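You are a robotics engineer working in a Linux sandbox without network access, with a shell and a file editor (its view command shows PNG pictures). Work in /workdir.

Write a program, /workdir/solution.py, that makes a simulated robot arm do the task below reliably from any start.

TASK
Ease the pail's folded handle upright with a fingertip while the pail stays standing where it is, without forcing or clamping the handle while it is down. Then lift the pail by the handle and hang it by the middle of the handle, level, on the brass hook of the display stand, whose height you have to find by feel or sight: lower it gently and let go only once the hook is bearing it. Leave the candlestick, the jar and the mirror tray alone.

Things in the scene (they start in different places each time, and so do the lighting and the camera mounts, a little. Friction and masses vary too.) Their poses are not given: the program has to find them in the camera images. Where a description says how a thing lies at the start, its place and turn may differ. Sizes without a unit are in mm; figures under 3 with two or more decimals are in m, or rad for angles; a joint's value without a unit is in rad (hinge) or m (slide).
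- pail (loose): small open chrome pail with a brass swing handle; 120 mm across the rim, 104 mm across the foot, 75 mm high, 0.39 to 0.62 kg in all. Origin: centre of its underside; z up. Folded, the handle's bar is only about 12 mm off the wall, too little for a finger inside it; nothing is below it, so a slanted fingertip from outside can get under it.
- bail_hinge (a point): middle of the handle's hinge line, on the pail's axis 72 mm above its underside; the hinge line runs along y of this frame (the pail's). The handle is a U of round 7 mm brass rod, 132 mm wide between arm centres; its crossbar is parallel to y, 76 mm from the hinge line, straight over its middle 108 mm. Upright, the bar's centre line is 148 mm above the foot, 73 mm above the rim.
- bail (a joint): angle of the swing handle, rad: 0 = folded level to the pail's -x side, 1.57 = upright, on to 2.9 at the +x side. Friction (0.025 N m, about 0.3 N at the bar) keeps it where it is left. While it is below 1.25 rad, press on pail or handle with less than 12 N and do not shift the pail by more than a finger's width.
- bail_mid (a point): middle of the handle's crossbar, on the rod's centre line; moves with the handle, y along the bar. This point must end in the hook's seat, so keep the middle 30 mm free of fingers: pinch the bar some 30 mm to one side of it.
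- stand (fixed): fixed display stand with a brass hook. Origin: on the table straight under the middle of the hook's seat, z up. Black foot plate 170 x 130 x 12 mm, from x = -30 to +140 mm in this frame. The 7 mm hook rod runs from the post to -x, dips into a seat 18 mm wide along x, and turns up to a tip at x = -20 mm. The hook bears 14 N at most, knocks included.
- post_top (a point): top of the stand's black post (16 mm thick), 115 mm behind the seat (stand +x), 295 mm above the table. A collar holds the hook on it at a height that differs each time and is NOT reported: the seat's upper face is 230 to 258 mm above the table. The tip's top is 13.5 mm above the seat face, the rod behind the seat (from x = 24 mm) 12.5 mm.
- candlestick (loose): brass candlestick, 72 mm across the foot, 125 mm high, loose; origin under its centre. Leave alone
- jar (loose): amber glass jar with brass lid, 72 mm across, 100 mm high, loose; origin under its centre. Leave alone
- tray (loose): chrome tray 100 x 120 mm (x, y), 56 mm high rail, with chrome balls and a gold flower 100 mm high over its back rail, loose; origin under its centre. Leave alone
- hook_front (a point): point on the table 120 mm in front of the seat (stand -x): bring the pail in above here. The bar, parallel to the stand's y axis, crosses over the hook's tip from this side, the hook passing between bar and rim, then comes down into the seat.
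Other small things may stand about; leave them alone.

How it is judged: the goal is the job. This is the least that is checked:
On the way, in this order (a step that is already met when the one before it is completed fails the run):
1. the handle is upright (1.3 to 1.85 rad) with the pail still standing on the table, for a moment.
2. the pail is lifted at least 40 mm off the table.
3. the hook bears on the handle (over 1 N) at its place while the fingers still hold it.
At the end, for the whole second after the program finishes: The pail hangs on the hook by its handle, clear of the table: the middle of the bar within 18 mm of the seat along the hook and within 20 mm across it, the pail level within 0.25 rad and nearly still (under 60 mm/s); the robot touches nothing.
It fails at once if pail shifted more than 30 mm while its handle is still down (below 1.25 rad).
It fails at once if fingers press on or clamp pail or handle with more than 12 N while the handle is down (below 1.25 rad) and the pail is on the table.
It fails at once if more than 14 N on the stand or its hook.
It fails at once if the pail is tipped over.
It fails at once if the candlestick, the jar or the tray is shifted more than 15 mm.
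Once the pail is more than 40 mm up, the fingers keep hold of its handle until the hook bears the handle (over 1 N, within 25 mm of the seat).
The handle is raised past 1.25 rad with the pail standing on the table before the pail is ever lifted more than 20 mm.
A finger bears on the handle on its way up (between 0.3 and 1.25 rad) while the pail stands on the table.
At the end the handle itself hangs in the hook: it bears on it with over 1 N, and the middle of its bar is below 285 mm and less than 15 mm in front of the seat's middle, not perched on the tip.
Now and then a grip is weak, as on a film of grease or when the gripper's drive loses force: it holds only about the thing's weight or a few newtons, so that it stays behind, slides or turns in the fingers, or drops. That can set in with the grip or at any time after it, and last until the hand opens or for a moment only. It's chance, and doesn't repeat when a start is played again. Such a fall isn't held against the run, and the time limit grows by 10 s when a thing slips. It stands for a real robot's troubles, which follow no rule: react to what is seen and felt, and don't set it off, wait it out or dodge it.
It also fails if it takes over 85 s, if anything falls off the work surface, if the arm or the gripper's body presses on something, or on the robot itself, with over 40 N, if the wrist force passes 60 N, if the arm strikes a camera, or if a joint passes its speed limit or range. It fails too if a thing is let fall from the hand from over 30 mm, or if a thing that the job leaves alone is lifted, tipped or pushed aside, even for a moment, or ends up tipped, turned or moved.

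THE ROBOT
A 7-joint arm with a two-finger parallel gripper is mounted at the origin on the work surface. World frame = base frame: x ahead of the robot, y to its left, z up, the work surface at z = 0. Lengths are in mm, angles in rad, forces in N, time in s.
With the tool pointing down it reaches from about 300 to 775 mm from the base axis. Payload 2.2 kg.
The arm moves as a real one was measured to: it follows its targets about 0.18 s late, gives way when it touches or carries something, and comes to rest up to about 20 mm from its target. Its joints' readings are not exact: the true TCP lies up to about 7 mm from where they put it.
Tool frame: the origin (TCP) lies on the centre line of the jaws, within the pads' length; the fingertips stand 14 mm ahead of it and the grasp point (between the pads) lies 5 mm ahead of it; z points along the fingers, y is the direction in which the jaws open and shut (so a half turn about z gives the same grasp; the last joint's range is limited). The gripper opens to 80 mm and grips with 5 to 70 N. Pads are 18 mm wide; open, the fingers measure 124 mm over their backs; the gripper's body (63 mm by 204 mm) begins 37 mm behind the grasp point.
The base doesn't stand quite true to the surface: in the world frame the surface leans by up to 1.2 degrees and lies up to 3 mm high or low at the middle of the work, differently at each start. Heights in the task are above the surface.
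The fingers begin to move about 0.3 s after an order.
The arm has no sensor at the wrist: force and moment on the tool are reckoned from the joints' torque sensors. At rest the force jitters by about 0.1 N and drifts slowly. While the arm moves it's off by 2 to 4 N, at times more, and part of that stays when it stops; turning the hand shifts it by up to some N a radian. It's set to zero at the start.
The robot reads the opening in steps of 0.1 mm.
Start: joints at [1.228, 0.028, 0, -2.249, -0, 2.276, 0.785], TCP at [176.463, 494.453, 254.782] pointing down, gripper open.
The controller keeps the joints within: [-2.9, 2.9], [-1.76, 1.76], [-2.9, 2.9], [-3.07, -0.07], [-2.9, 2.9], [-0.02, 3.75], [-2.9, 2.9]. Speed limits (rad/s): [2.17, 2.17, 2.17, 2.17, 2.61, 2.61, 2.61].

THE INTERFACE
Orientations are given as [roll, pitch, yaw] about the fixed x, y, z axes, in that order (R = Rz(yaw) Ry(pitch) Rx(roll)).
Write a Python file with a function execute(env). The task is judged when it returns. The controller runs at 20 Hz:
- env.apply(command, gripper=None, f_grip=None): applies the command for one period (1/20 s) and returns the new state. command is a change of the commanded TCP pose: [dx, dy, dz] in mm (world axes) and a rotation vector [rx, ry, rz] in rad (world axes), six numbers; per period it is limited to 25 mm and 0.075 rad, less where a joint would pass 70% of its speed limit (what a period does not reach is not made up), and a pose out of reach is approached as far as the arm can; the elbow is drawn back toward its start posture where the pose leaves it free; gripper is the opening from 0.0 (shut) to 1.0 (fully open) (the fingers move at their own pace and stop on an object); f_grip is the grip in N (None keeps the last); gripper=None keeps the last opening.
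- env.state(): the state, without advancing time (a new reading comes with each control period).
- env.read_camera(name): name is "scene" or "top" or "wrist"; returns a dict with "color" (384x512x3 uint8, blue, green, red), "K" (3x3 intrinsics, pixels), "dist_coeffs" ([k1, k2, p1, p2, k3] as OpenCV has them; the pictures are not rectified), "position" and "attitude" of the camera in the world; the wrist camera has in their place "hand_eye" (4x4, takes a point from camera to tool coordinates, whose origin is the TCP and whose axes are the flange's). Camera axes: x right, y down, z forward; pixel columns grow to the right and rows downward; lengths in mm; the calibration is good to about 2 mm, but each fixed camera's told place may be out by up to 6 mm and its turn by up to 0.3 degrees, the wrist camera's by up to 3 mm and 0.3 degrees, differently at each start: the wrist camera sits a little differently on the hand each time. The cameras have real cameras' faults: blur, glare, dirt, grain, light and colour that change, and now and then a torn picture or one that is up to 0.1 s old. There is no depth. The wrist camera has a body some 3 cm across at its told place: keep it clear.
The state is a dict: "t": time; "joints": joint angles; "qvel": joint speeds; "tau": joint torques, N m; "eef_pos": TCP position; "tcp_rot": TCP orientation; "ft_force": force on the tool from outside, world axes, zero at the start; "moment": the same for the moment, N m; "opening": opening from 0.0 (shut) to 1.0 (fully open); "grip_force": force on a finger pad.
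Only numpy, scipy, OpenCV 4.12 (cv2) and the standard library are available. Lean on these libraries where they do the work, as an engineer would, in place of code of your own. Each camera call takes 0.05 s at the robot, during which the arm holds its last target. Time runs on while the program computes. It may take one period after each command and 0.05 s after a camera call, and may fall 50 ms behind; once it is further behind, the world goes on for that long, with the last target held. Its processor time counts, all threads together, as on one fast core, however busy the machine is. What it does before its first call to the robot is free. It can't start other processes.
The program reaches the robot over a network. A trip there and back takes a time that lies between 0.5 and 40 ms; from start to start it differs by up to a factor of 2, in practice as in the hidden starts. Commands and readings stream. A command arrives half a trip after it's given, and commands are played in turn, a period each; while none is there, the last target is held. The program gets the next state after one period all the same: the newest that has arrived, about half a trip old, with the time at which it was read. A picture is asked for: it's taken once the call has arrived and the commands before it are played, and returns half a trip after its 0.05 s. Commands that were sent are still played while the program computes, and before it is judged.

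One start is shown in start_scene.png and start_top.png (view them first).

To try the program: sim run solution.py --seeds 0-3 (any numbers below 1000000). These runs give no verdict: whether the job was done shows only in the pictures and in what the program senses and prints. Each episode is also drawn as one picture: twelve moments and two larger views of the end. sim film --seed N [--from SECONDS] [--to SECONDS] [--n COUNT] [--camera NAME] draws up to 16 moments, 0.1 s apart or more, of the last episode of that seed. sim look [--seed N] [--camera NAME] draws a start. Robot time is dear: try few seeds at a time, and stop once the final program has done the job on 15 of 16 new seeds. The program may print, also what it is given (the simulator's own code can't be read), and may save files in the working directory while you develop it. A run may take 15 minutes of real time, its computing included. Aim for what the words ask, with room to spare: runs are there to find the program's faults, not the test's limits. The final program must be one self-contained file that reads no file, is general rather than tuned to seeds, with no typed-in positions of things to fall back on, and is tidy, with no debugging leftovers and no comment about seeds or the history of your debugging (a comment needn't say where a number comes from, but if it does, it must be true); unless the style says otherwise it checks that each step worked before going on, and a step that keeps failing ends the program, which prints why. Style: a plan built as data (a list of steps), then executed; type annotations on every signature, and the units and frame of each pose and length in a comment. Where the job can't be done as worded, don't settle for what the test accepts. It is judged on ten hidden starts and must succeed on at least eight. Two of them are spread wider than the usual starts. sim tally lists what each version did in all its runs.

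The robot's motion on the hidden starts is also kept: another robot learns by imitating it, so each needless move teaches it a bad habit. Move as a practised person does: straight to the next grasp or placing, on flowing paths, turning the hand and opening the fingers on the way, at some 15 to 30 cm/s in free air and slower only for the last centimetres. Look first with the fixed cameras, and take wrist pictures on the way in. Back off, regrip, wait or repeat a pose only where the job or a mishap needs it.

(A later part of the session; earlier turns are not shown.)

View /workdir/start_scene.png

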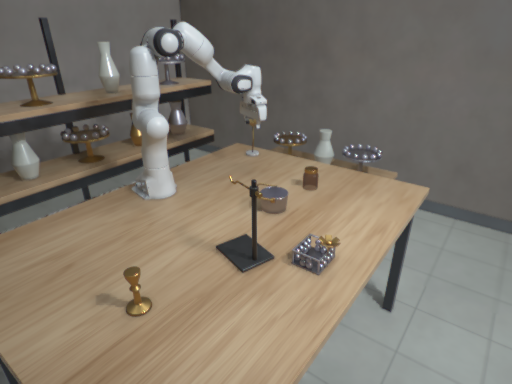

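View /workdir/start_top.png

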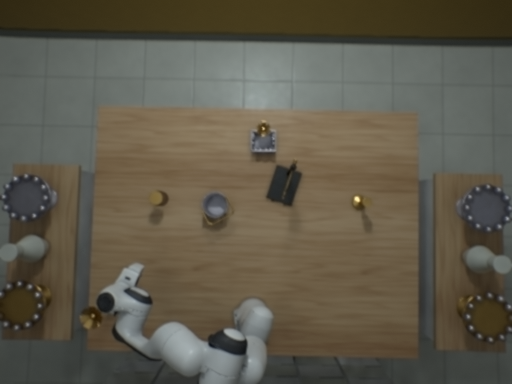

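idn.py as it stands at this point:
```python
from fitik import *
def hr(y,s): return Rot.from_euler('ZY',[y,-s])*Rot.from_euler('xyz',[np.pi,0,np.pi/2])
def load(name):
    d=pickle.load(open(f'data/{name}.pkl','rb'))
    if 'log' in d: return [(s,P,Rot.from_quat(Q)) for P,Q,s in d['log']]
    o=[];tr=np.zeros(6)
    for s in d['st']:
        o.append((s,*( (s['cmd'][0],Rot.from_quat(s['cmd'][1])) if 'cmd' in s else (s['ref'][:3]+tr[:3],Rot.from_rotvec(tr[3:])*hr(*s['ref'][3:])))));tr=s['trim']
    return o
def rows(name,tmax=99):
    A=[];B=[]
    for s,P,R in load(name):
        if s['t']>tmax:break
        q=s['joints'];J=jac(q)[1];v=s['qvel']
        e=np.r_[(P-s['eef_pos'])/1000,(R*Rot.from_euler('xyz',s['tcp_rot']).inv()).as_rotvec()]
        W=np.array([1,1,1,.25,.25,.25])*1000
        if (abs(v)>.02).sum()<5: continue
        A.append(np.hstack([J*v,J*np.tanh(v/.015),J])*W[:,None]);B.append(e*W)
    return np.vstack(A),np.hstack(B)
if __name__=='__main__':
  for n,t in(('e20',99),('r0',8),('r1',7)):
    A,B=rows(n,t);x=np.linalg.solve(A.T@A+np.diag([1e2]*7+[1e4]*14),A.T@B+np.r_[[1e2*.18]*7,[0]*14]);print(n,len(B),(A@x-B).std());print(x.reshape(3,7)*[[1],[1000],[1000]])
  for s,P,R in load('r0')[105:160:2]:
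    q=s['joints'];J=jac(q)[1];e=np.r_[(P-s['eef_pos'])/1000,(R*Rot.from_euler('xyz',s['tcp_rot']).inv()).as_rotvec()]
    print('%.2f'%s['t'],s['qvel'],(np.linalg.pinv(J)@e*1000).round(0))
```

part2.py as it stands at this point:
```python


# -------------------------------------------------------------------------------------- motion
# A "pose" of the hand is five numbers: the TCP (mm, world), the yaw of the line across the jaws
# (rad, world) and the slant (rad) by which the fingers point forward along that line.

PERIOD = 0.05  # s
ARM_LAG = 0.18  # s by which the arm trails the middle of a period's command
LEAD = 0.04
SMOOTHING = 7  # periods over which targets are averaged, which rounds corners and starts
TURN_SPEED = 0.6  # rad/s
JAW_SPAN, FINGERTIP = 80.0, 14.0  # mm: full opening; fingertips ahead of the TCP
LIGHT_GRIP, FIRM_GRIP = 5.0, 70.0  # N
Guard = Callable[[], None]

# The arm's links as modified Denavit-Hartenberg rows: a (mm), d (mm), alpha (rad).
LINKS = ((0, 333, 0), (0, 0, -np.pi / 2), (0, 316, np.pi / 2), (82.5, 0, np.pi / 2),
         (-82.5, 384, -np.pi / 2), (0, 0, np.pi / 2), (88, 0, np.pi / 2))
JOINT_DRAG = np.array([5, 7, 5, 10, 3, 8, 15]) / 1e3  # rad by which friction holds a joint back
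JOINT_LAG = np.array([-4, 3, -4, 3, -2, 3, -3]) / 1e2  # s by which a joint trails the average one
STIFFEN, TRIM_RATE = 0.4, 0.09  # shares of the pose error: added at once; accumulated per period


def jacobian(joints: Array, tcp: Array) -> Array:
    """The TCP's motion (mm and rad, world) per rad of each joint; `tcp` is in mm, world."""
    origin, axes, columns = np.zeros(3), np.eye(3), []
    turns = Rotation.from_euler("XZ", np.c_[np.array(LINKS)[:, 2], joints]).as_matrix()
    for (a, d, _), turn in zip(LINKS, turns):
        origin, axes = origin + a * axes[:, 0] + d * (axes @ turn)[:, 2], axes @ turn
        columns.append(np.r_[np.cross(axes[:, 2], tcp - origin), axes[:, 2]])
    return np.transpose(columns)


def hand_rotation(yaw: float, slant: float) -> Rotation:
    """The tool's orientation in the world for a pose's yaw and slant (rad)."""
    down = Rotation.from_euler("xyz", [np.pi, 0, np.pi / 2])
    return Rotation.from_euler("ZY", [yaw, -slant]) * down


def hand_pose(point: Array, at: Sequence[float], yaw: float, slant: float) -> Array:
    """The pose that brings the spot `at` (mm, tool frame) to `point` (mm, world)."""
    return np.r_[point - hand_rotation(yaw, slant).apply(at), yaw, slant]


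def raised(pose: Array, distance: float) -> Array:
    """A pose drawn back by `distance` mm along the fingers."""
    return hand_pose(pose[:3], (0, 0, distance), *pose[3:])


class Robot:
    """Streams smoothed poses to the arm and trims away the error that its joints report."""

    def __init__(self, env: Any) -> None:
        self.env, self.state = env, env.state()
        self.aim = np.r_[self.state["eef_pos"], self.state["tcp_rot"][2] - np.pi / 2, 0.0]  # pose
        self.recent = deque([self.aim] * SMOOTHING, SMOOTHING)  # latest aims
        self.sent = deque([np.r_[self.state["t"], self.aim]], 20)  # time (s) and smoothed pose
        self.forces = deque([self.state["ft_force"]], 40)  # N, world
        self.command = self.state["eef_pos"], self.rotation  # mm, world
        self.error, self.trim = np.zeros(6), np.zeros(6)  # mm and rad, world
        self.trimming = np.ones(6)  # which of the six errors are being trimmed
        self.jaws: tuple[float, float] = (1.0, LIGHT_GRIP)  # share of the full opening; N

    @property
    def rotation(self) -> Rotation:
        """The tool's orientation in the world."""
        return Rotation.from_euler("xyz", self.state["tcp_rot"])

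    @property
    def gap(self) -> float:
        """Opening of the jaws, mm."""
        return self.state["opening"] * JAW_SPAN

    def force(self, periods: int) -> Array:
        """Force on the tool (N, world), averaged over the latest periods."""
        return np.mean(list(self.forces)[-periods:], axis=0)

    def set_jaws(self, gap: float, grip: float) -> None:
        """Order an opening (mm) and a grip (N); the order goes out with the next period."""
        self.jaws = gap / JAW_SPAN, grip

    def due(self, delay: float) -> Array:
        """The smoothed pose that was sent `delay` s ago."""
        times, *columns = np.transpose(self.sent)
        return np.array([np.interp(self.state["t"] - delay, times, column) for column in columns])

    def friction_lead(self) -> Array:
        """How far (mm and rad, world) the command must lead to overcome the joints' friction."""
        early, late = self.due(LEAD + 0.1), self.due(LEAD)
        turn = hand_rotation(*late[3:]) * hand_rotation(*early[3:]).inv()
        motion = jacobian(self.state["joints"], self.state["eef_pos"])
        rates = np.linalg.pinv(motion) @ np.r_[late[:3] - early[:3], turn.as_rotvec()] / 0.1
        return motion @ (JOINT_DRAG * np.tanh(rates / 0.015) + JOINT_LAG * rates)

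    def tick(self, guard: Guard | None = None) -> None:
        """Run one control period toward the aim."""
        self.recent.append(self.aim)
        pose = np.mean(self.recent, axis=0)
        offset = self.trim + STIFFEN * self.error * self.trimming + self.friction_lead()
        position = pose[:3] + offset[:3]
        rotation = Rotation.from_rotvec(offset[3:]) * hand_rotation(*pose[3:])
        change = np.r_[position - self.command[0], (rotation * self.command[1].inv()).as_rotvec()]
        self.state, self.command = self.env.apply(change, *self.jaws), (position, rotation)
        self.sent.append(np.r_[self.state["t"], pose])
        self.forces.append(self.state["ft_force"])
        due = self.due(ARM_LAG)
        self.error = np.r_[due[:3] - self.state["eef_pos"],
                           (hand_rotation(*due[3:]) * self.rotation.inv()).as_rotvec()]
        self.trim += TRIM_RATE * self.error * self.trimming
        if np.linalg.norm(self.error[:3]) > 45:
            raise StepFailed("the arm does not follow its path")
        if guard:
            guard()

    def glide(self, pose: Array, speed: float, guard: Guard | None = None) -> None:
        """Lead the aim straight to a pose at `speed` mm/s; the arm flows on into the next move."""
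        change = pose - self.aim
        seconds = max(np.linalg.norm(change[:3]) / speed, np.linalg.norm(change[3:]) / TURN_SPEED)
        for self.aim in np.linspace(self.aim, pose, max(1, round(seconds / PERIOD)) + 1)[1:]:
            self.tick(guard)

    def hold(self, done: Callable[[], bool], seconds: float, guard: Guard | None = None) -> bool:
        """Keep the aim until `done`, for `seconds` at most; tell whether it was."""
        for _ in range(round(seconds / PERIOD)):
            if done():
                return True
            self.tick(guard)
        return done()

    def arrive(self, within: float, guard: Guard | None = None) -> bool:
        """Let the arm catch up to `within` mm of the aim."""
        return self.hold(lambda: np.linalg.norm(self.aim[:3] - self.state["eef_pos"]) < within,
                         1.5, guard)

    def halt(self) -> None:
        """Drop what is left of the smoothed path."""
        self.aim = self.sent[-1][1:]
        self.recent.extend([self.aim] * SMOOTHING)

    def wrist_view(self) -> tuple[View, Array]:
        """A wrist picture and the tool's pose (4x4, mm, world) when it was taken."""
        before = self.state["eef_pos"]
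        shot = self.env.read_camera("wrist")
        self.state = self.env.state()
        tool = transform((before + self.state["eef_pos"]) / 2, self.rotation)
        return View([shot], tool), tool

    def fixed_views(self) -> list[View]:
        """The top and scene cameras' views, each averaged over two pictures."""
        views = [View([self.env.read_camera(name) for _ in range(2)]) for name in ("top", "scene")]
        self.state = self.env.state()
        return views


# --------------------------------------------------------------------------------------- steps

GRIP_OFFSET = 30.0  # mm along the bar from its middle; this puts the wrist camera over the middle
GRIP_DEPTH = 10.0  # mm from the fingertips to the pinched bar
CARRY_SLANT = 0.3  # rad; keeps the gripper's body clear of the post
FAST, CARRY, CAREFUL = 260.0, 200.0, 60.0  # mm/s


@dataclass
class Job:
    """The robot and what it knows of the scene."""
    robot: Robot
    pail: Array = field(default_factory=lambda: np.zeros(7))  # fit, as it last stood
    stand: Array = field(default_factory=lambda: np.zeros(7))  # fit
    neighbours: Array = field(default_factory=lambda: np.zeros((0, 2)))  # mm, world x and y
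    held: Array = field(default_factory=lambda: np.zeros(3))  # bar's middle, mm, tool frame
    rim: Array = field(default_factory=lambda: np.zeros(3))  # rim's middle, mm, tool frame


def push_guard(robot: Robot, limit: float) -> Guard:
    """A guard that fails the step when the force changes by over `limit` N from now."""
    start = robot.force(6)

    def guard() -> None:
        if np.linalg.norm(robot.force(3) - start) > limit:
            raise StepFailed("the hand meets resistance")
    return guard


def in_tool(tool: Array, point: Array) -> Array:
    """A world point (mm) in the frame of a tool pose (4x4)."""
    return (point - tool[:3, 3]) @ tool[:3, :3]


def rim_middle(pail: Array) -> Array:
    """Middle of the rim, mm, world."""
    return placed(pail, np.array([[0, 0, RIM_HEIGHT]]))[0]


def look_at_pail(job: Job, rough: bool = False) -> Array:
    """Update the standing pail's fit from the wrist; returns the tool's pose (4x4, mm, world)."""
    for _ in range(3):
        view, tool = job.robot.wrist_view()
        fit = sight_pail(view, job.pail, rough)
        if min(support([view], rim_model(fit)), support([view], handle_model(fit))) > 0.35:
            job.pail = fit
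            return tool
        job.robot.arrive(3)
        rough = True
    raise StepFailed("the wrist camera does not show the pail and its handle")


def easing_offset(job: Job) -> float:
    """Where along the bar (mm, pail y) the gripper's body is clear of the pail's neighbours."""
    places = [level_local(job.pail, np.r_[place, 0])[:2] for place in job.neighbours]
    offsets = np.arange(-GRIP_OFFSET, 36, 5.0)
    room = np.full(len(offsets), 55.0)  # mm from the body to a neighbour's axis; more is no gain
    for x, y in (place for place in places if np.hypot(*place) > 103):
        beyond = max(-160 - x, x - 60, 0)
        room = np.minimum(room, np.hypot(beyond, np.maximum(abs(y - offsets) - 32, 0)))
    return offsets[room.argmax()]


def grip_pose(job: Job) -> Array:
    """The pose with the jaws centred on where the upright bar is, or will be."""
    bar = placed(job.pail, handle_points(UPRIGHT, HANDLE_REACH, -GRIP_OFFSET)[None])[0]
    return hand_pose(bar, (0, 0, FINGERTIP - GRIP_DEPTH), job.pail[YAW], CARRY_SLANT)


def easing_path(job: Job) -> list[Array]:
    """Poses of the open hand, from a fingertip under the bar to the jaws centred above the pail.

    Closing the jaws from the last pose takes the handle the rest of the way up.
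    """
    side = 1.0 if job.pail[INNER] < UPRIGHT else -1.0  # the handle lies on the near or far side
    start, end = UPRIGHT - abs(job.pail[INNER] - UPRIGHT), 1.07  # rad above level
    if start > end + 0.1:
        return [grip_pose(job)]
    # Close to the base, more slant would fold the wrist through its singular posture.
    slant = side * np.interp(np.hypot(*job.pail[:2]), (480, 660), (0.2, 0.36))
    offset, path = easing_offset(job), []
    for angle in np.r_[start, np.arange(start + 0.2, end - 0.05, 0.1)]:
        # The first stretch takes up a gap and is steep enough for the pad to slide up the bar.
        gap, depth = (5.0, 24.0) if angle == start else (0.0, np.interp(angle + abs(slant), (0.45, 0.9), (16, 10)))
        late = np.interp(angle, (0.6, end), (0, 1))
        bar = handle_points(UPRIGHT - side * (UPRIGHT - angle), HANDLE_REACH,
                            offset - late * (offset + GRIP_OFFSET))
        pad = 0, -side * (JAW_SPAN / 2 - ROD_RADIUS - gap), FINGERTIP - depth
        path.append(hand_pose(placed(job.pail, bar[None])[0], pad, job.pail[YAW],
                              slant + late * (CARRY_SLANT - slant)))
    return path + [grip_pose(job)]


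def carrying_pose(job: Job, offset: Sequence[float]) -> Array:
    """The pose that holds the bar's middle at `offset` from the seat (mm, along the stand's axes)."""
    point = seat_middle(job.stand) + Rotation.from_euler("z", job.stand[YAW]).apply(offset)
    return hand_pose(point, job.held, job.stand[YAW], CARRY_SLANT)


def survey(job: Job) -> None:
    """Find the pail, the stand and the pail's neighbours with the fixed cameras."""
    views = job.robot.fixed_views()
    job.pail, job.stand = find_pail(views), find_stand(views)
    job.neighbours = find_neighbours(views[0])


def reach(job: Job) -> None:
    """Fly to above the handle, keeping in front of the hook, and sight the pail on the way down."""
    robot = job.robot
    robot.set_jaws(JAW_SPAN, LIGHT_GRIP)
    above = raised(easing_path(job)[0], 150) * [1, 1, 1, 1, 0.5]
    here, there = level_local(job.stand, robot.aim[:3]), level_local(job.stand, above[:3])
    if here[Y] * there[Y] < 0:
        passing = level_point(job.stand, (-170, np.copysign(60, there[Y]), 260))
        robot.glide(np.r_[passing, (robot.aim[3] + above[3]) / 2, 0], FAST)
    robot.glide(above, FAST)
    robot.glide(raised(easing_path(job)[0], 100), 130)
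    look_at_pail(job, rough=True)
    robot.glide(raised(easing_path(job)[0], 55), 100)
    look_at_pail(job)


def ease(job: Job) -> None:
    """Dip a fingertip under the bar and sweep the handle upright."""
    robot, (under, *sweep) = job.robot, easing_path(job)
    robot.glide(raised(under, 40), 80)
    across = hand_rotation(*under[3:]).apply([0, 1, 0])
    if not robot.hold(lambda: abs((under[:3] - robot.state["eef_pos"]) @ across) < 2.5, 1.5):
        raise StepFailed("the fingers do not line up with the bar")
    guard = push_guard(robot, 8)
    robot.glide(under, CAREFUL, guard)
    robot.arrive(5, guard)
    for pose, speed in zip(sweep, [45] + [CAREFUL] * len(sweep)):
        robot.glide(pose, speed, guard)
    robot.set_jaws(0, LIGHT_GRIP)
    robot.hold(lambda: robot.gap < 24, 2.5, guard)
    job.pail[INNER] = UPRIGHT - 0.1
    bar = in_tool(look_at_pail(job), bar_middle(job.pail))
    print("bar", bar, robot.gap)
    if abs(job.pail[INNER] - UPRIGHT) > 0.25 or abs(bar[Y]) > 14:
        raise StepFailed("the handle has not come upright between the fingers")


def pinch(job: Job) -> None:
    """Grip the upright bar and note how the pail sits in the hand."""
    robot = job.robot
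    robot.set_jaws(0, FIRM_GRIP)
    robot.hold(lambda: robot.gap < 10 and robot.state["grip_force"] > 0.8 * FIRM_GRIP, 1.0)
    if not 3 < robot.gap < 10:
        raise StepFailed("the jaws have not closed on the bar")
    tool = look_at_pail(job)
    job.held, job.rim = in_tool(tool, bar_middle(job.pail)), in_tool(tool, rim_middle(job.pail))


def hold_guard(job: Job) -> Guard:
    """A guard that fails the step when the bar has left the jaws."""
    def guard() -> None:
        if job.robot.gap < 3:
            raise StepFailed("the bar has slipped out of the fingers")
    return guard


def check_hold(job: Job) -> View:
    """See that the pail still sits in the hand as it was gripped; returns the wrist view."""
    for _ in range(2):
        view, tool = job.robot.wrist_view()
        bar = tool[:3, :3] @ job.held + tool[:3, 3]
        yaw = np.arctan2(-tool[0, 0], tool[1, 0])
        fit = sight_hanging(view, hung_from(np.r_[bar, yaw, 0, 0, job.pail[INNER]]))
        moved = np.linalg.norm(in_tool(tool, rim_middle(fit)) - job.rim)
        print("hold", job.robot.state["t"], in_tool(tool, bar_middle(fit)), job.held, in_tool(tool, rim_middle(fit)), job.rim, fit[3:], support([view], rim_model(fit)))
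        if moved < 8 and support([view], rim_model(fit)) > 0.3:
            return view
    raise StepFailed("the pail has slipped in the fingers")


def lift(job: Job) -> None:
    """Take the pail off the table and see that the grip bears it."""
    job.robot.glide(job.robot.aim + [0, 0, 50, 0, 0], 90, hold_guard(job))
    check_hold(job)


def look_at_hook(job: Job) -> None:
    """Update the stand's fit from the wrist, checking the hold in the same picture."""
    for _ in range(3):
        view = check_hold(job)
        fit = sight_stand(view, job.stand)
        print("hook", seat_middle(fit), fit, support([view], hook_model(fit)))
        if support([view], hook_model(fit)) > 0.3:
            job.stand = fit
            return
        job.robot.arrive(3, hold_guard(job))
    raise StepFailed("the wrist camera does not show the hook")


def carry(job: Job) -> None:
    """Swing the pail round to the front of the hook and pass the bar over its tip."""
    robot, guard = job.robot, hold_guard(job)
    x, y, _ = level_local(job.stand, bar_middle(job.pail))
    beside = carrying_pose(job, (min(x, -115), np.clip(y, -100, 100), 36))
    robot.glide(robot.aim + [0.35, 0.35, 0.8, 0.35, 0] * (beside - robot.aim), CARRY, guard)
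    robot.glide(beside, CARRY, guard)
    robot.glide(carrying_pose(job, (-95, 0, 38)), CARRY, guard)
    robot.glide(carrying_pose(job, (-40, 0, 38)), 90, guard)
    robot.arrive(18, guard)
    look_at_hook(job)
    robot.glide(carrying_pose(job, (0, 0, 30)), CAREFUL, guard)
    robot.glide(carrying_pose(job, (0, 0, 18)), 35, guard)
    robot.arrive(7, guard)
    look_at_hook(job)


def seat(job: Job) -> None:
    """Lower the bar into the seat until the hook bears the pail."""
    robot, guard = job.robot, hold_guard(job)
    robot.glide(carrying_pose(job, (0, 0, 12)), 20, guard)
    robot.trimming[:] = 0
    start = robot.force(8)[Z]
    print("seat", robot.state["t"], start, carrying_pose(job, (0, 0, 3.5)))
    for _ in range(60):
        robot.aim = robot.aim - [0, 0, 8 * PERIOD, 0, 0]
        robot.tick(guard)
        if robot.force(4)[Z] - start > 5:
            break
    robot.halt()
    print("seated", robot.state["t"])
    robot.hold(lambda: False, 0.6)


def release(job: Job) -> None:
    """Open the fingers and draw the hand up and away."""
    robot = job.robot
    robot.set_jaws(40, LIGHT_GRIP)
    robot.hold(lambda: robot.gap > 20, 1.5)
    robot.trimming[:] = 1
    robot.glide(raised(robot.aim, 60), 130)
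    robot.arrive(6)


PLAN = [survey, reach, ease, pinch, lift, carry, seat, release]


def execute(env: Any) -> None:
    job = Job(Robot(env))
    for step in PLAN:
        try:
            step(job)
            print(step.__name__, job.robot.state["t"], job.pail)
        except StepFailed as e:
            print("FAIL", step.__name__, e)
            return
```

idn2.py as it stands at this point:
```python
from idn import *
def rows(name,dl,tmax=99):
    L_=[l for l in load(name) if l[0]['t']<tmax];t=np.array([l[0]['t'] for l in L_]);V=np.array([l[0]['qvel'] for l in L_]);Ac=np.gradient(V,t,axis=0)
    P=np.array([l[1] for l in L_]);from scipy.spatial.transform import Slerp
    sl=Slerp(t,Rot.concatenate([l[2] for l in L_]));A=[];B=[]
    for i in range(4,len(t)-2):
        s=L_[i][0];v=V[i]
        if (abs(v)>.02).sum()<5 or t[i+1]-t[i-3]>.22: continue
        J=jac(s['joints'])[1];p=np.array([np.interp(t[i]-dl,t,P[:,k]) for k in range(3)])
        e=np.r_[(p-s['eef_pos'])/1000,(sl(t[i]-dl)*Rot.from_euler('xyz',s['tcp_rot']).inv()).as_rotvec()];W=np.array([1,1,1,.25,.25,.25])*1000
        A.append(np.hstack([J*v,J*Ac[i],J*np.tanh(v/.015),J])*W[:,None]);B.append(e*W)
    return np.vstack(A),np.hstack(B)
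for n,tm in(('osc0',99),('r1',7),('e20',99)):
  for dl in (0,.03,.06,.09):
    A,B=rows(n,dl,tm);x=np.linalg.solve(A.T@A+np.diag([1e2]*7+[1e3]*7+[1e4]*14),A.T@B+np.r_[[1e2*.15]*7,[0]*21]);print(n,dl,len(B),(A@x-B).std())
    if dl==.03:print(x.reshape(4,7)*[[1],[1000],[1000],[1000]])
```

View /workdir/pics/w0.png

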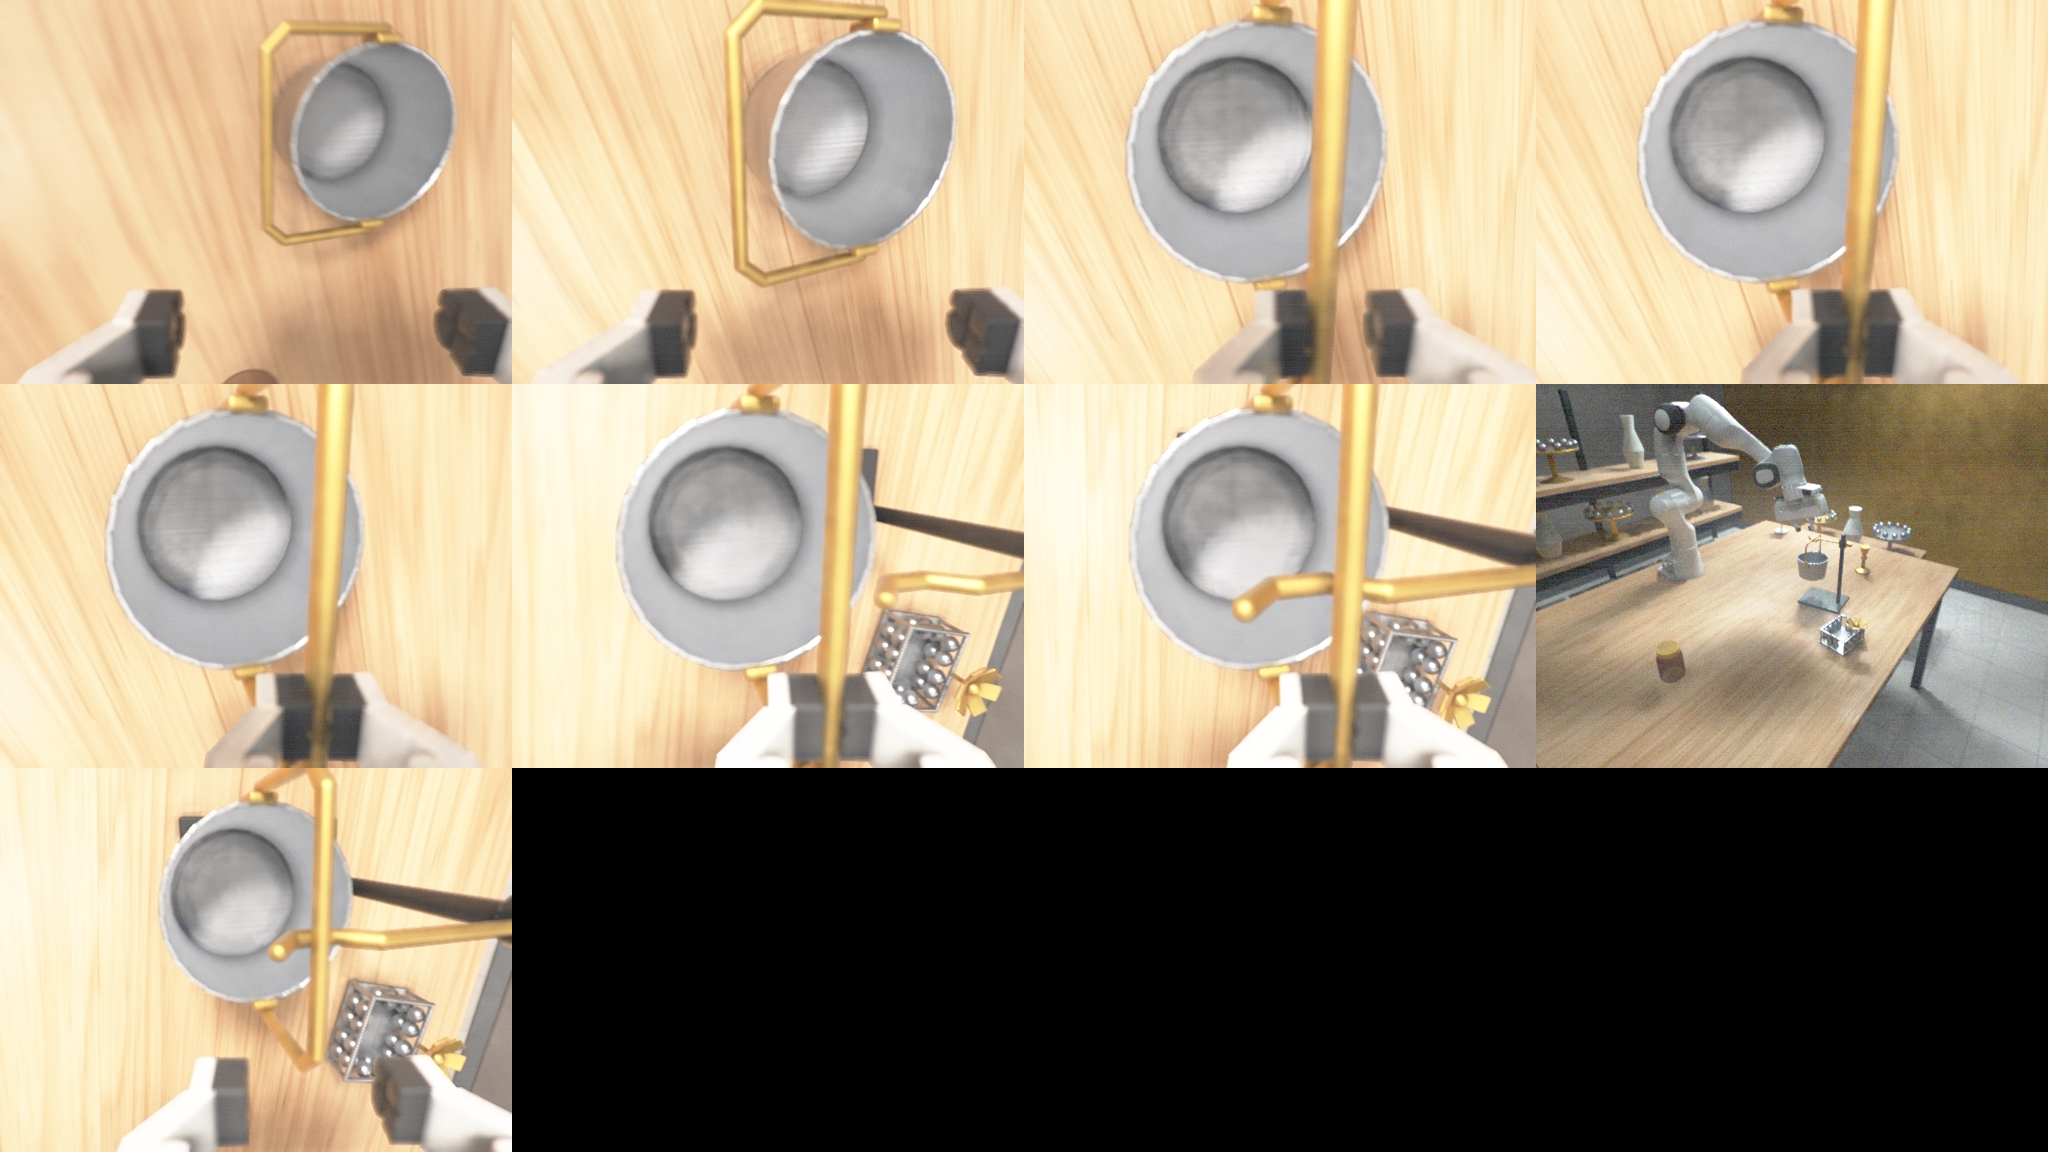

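```bash
cd /workdir; sed -i "s/^for n,tm in.*/for n,tm in(('r0',8.3),):/; s/for dl in (0,.03,.06,.09)/for dl in (.03,)/" idn2.py; cat >> idn2.py <<'E'
for s,P,R in load('r0')[92:140:2]:
    q=s['joints'];J=jac(q)[1];e=np.r_[(P-s['eef_pos'])/1000,(R*Rot.from_euler('xyz',s['tcp_rot']).inv()).as_rotvec()]
    print('%.2f'%s['t'],s['qvel'][[1,3,5]],(np.linalg.pinv(J)@e*1000).round(0)[[1,3,5]],(s['err'][[0,2,4]]*[1,1,1000]).round(1),(s['trim'][4]*1000).round())
E
python3 idn2.py
python3 - <<'E'
s=open('part2.py').read()
a=s.index('    def due(');b=s.index('    def friction_lead')
s=s[:a]+'''    def due(self, delay: float) -> Array:
        """The smoothed pose sent about `delay` s ago, blurred in time as the arm's inertia does."""
        times, *columns = np.transpose(self.sent)
        then = self.state["t"] - delay + np.linspace(-BLUR, BLUR, 5)
        return np.array([np.interp(then, times, column).mean() for column in columns])

'''+s[b:]
s=s.replace("LEAD = 0.04","LEAD = 0.04\nBLUR = 0.05\nKE = 0")
s=s.replace('''        rates = np.linalg.pinv(motion) @ np.r_[late[:3] - early[:3], turn.as_rotvec()] / 0.1
''','''        rates = np.linalg.pinv(motion) @ (np.r_[late[:3] - early[:3], turn.as_rotvec()] / 0.1 + KE * self.error * self.trimming)
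''')
open('part2.py','w').write(s)
E
```

```text
r0 0.03 702 2.6917788061129264
[[  0.141   0.237   0.141   0.225   0.181   0.176   0.176]
 [  5.88   21.584   6.372  16.657   6.762  11.885  10.355]
 [  4.954   5.284   6.494   8.756   3.21   17.333  13.327]
 [  6.326  -4.628  -9.809  -3.044 -10.681  -4.695   6.078]]
5.20 [0.148 0.092 0.074] [50. 43. 31.] [-0.   1.4  0.5] -9.0
5.30 [0.143 0.096 0.069] [53. 45. 30.] [-0.1  0.1  2.4] -9.0
5.40 [0.153 0.098 0.068] [51. 43. 28.] [-0.1 -1.   3.3] -8.0
5.50 [0.152 0.089 0.063] [42. 37. 24.] [ 0.  -1.1  2.5] -8.0
5.60 [0.118 0.072 0.046] [27. 29. 17.] [0.  0.1 1.1] -8.0
5.70 [0.06  0.042 0.013] [ 4. 14. -0.] [-0.2  1.5 -0.2] -8.0
5.80 [-0.002  0.005  0.007] [-15.   2. -12.] [-0.3  2.6 -1.1] -8.0
5.90 [-0.015  0.001 -0.001] [-28.  -4. -21.] [-0.7  3.8 -0.1] -8.0
6.00 [-0.047 -0.001  0.   ] [-39.  -9. -32.] [-1.5  5.   2.4] -8.0
6.10 [-0.08  -0.002 -0.037] [-47. -13. -44.] [-2.8  5.3  7.1] -7.0
6.20 [-0.106 -0.001 -0.115] [-51. -16. -48.] [-3.8  4.8  8.6] -5.0
6.30 [-0.121  0.    -0.142] [-52. -18. -46.] [-4.2  3.8  7.6] -4.0
6.40 [-0.128 -0.001 -0.126] [-51. -15. -42.] [-4.5  2.3  6.9] -2.0
6.50 [-0.13  -0.002 -0.089] [-49.  -9. -43.] [-5.1  0.5  9.1] -1.0
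6.60 [-0.136 -0.    -0.098] [-45.  -4. -48.] [-5.6 -1.6 12.9] 1.0
6.70 [-0.133  0.002 -0.134] [-38.   3. -55.] [-5.1 -3.2 14.5] 4.0
6.80 [-0.12   0.005 -0.168] [-28.  17. -64.] [-3.6 -3.9 12.5] 6.0
6.90 [-0.083  0.06  -0.218] [-17.  37. -77.] [-1.4 -3.5  9.1] 8.0
7.00 [-0.036  0.146 -0.282] [ -5.  54. -87.] [ 0.3 -2.7  6.4] 9.0
7.10 [ 0.001  0.216 -0.343] [ 13.  63. -87.] [ 1.3 -1.9  4.9] 10.0
7.20 [-0.     0.199 -0.376] [ 25.  70. -77.] [ 2.8 -1.2  0.7] 11.0
7.30 [ 0.025  0.2   -0.306] [ 35.  76. -59.] [ 5.  -0.6 -4.7] 10.0
7.40 [ 0.056  0.212 -0.217] [ 40.  73. -43.] [ 6.1 -0.7 -5.8] 9.0
7.50 [ 0.079  0.193 -0.132] [ 38.  62. -29.] [ 5.4 -1.3 -4.1] 8.0
```

```bash
cd /workdir; cat > idn3.py <<'E'
from idn import *
from scipy.spatial.transform import Slerp
def rows(name,dl,tmax,kx,kr,ks,w=.015):
    L_=[l for l in load(name) if l[0]['t']<tmax];t=np.array([l[0]['t'] for l in L_]);V=np.array([l[0]['qvel'] for l in L_]);Ac=np.gradient(V,t,axis=0)
    P=np.array([l[1] for l in L_]);sl=Slerp(t,Rot.concatenate([l[2] for l in L_]));A=[];B=[]
    for i in range(4,len(t)-2):
        s=L_[i][0];v=V[i]
        if (abs(v[[1,3,5]])>.015).sum()<3 or t[i+1]-t[i-3]>.22: continue
        J=jac(s['joints'])[1];p=np.array([np.interp(t[i]-dl,t,P[:,k]) for k in range(3)])
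        e=np.r_[(p-s['eef_pos'])/1000,(sl(t[i]-dl)*Rot.from_euler('xyz',s['tcp_rot']).inv()).as_rotvec()];W=np.array([1,1,1,.25,.25,.25])*1000
        K=J.T@np.diag([kx]*3+[kr]*3)@J+ks*np.diag([40,30,50,25,35,25,10]);C=J@np.linalg.inv(K)
        A.append(np.hstack([C*v,C*Ac[i],C*np.tanh(v/w),C,(C@J[:3].T@J[:3]@v)[:,None],(C@J[3:].T@J[3:]@v)[:,None],(C@J[:3].T@J[:3]@Ac[i])[:,None]])*W[:,None]);B.append(e*W)
    return np.vstack(A),np.hstack(B)
for n,tm in(('r0',8.3),('r1',7),('e20',99),('osc0',99)):
  for kx,kr in((0,0),(200,8),(400,15),(750,15)):
    A,B=rows(n,.02,tm,kx,kr,1);x=np.linalg.solve(A.T@A+np.eye(31)*np.r_[[3]*14,[30]*14,.01,1,.1],A.T@B);print(n,kx,len(B),(A@x-B).std())
    if kx==400:print(x[:28].reshape(4,7),x[28:])
E
python3 idn3.py
```

```text
r0 0 414 2.04365946067738
r0 200 414 1.7571532766443596
r0 400 414 1.8538352916706653
[[ 3.127  6.67   2.227  4.822  4.693  3.891  1.74 ]
 [-0.547  1.095 -0.562  0.917  0.092  0.241  0.089]
 [ 0.673  1.283  1.231  1.258  0.965  0.489  0.473]
 [-0.835 -0.916 -0.184  0.408 -0.576  0.504 -0.005]] [71.072  1.729  6.56 ]
r0 750 414 2.1012625514049343
r1 0 348 1.9241889974743933
r1 200 348 1.5337126857744419
r1 400 348 1.8198574848633158
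[[ 0.061  6.025 -0.107  4.517  4.183  0.885  1.703]
 [ 1.542  1.28   0.021  0.406 -0.113  0.311  0.178]
 [ 0.607  1.064  0.906  1.665  0.942  0.876  0.499]
 [-0.724 -1.197 -0.498  0.162 -0.277  0.391 -0.015]] [65.378  2.353  4.266]
r1 750 348 2.344171811052363
e20 0 390 1.1608878404586642
e20 200 390 1.0279942225587106
e20 400 390 1.1163376474370057
[[ 2.09   4.641  2.279  3.802  4.705  1.604  1.941]
 [-0.76   0.695 -0.292 -0.292 -0.292 -0.165 -0.013]
 [ 0.971  1.537  0.528  1.577  0.925  0.69   0.461]
 [ 0.117 -0.509 -0.252 -0.322 -0.602  0.091 -0.131]] [63.244  1.055  5.225]
e20 750 390 1.413928514095929
osc0 0 372 4.555278582457636
osc0 200 372 4.194992327889141
osc0 400 372 4.48620295019398
[[ 5.961  4.843  4.3    7.662  4.202  5.861  1.609]
 [ 1.162  0.997 -0.266  0.486  0.268  0.236  0.106]
 [ 1.05   1.699  1.174  1.496  0.683  0.183  0.885]
 [-5.431 -0.043  0.37  -0.095 -0.184  0.84   0.224]] [36.615  0.865  8.405]
osc0 750 372 5.069891939871761
```

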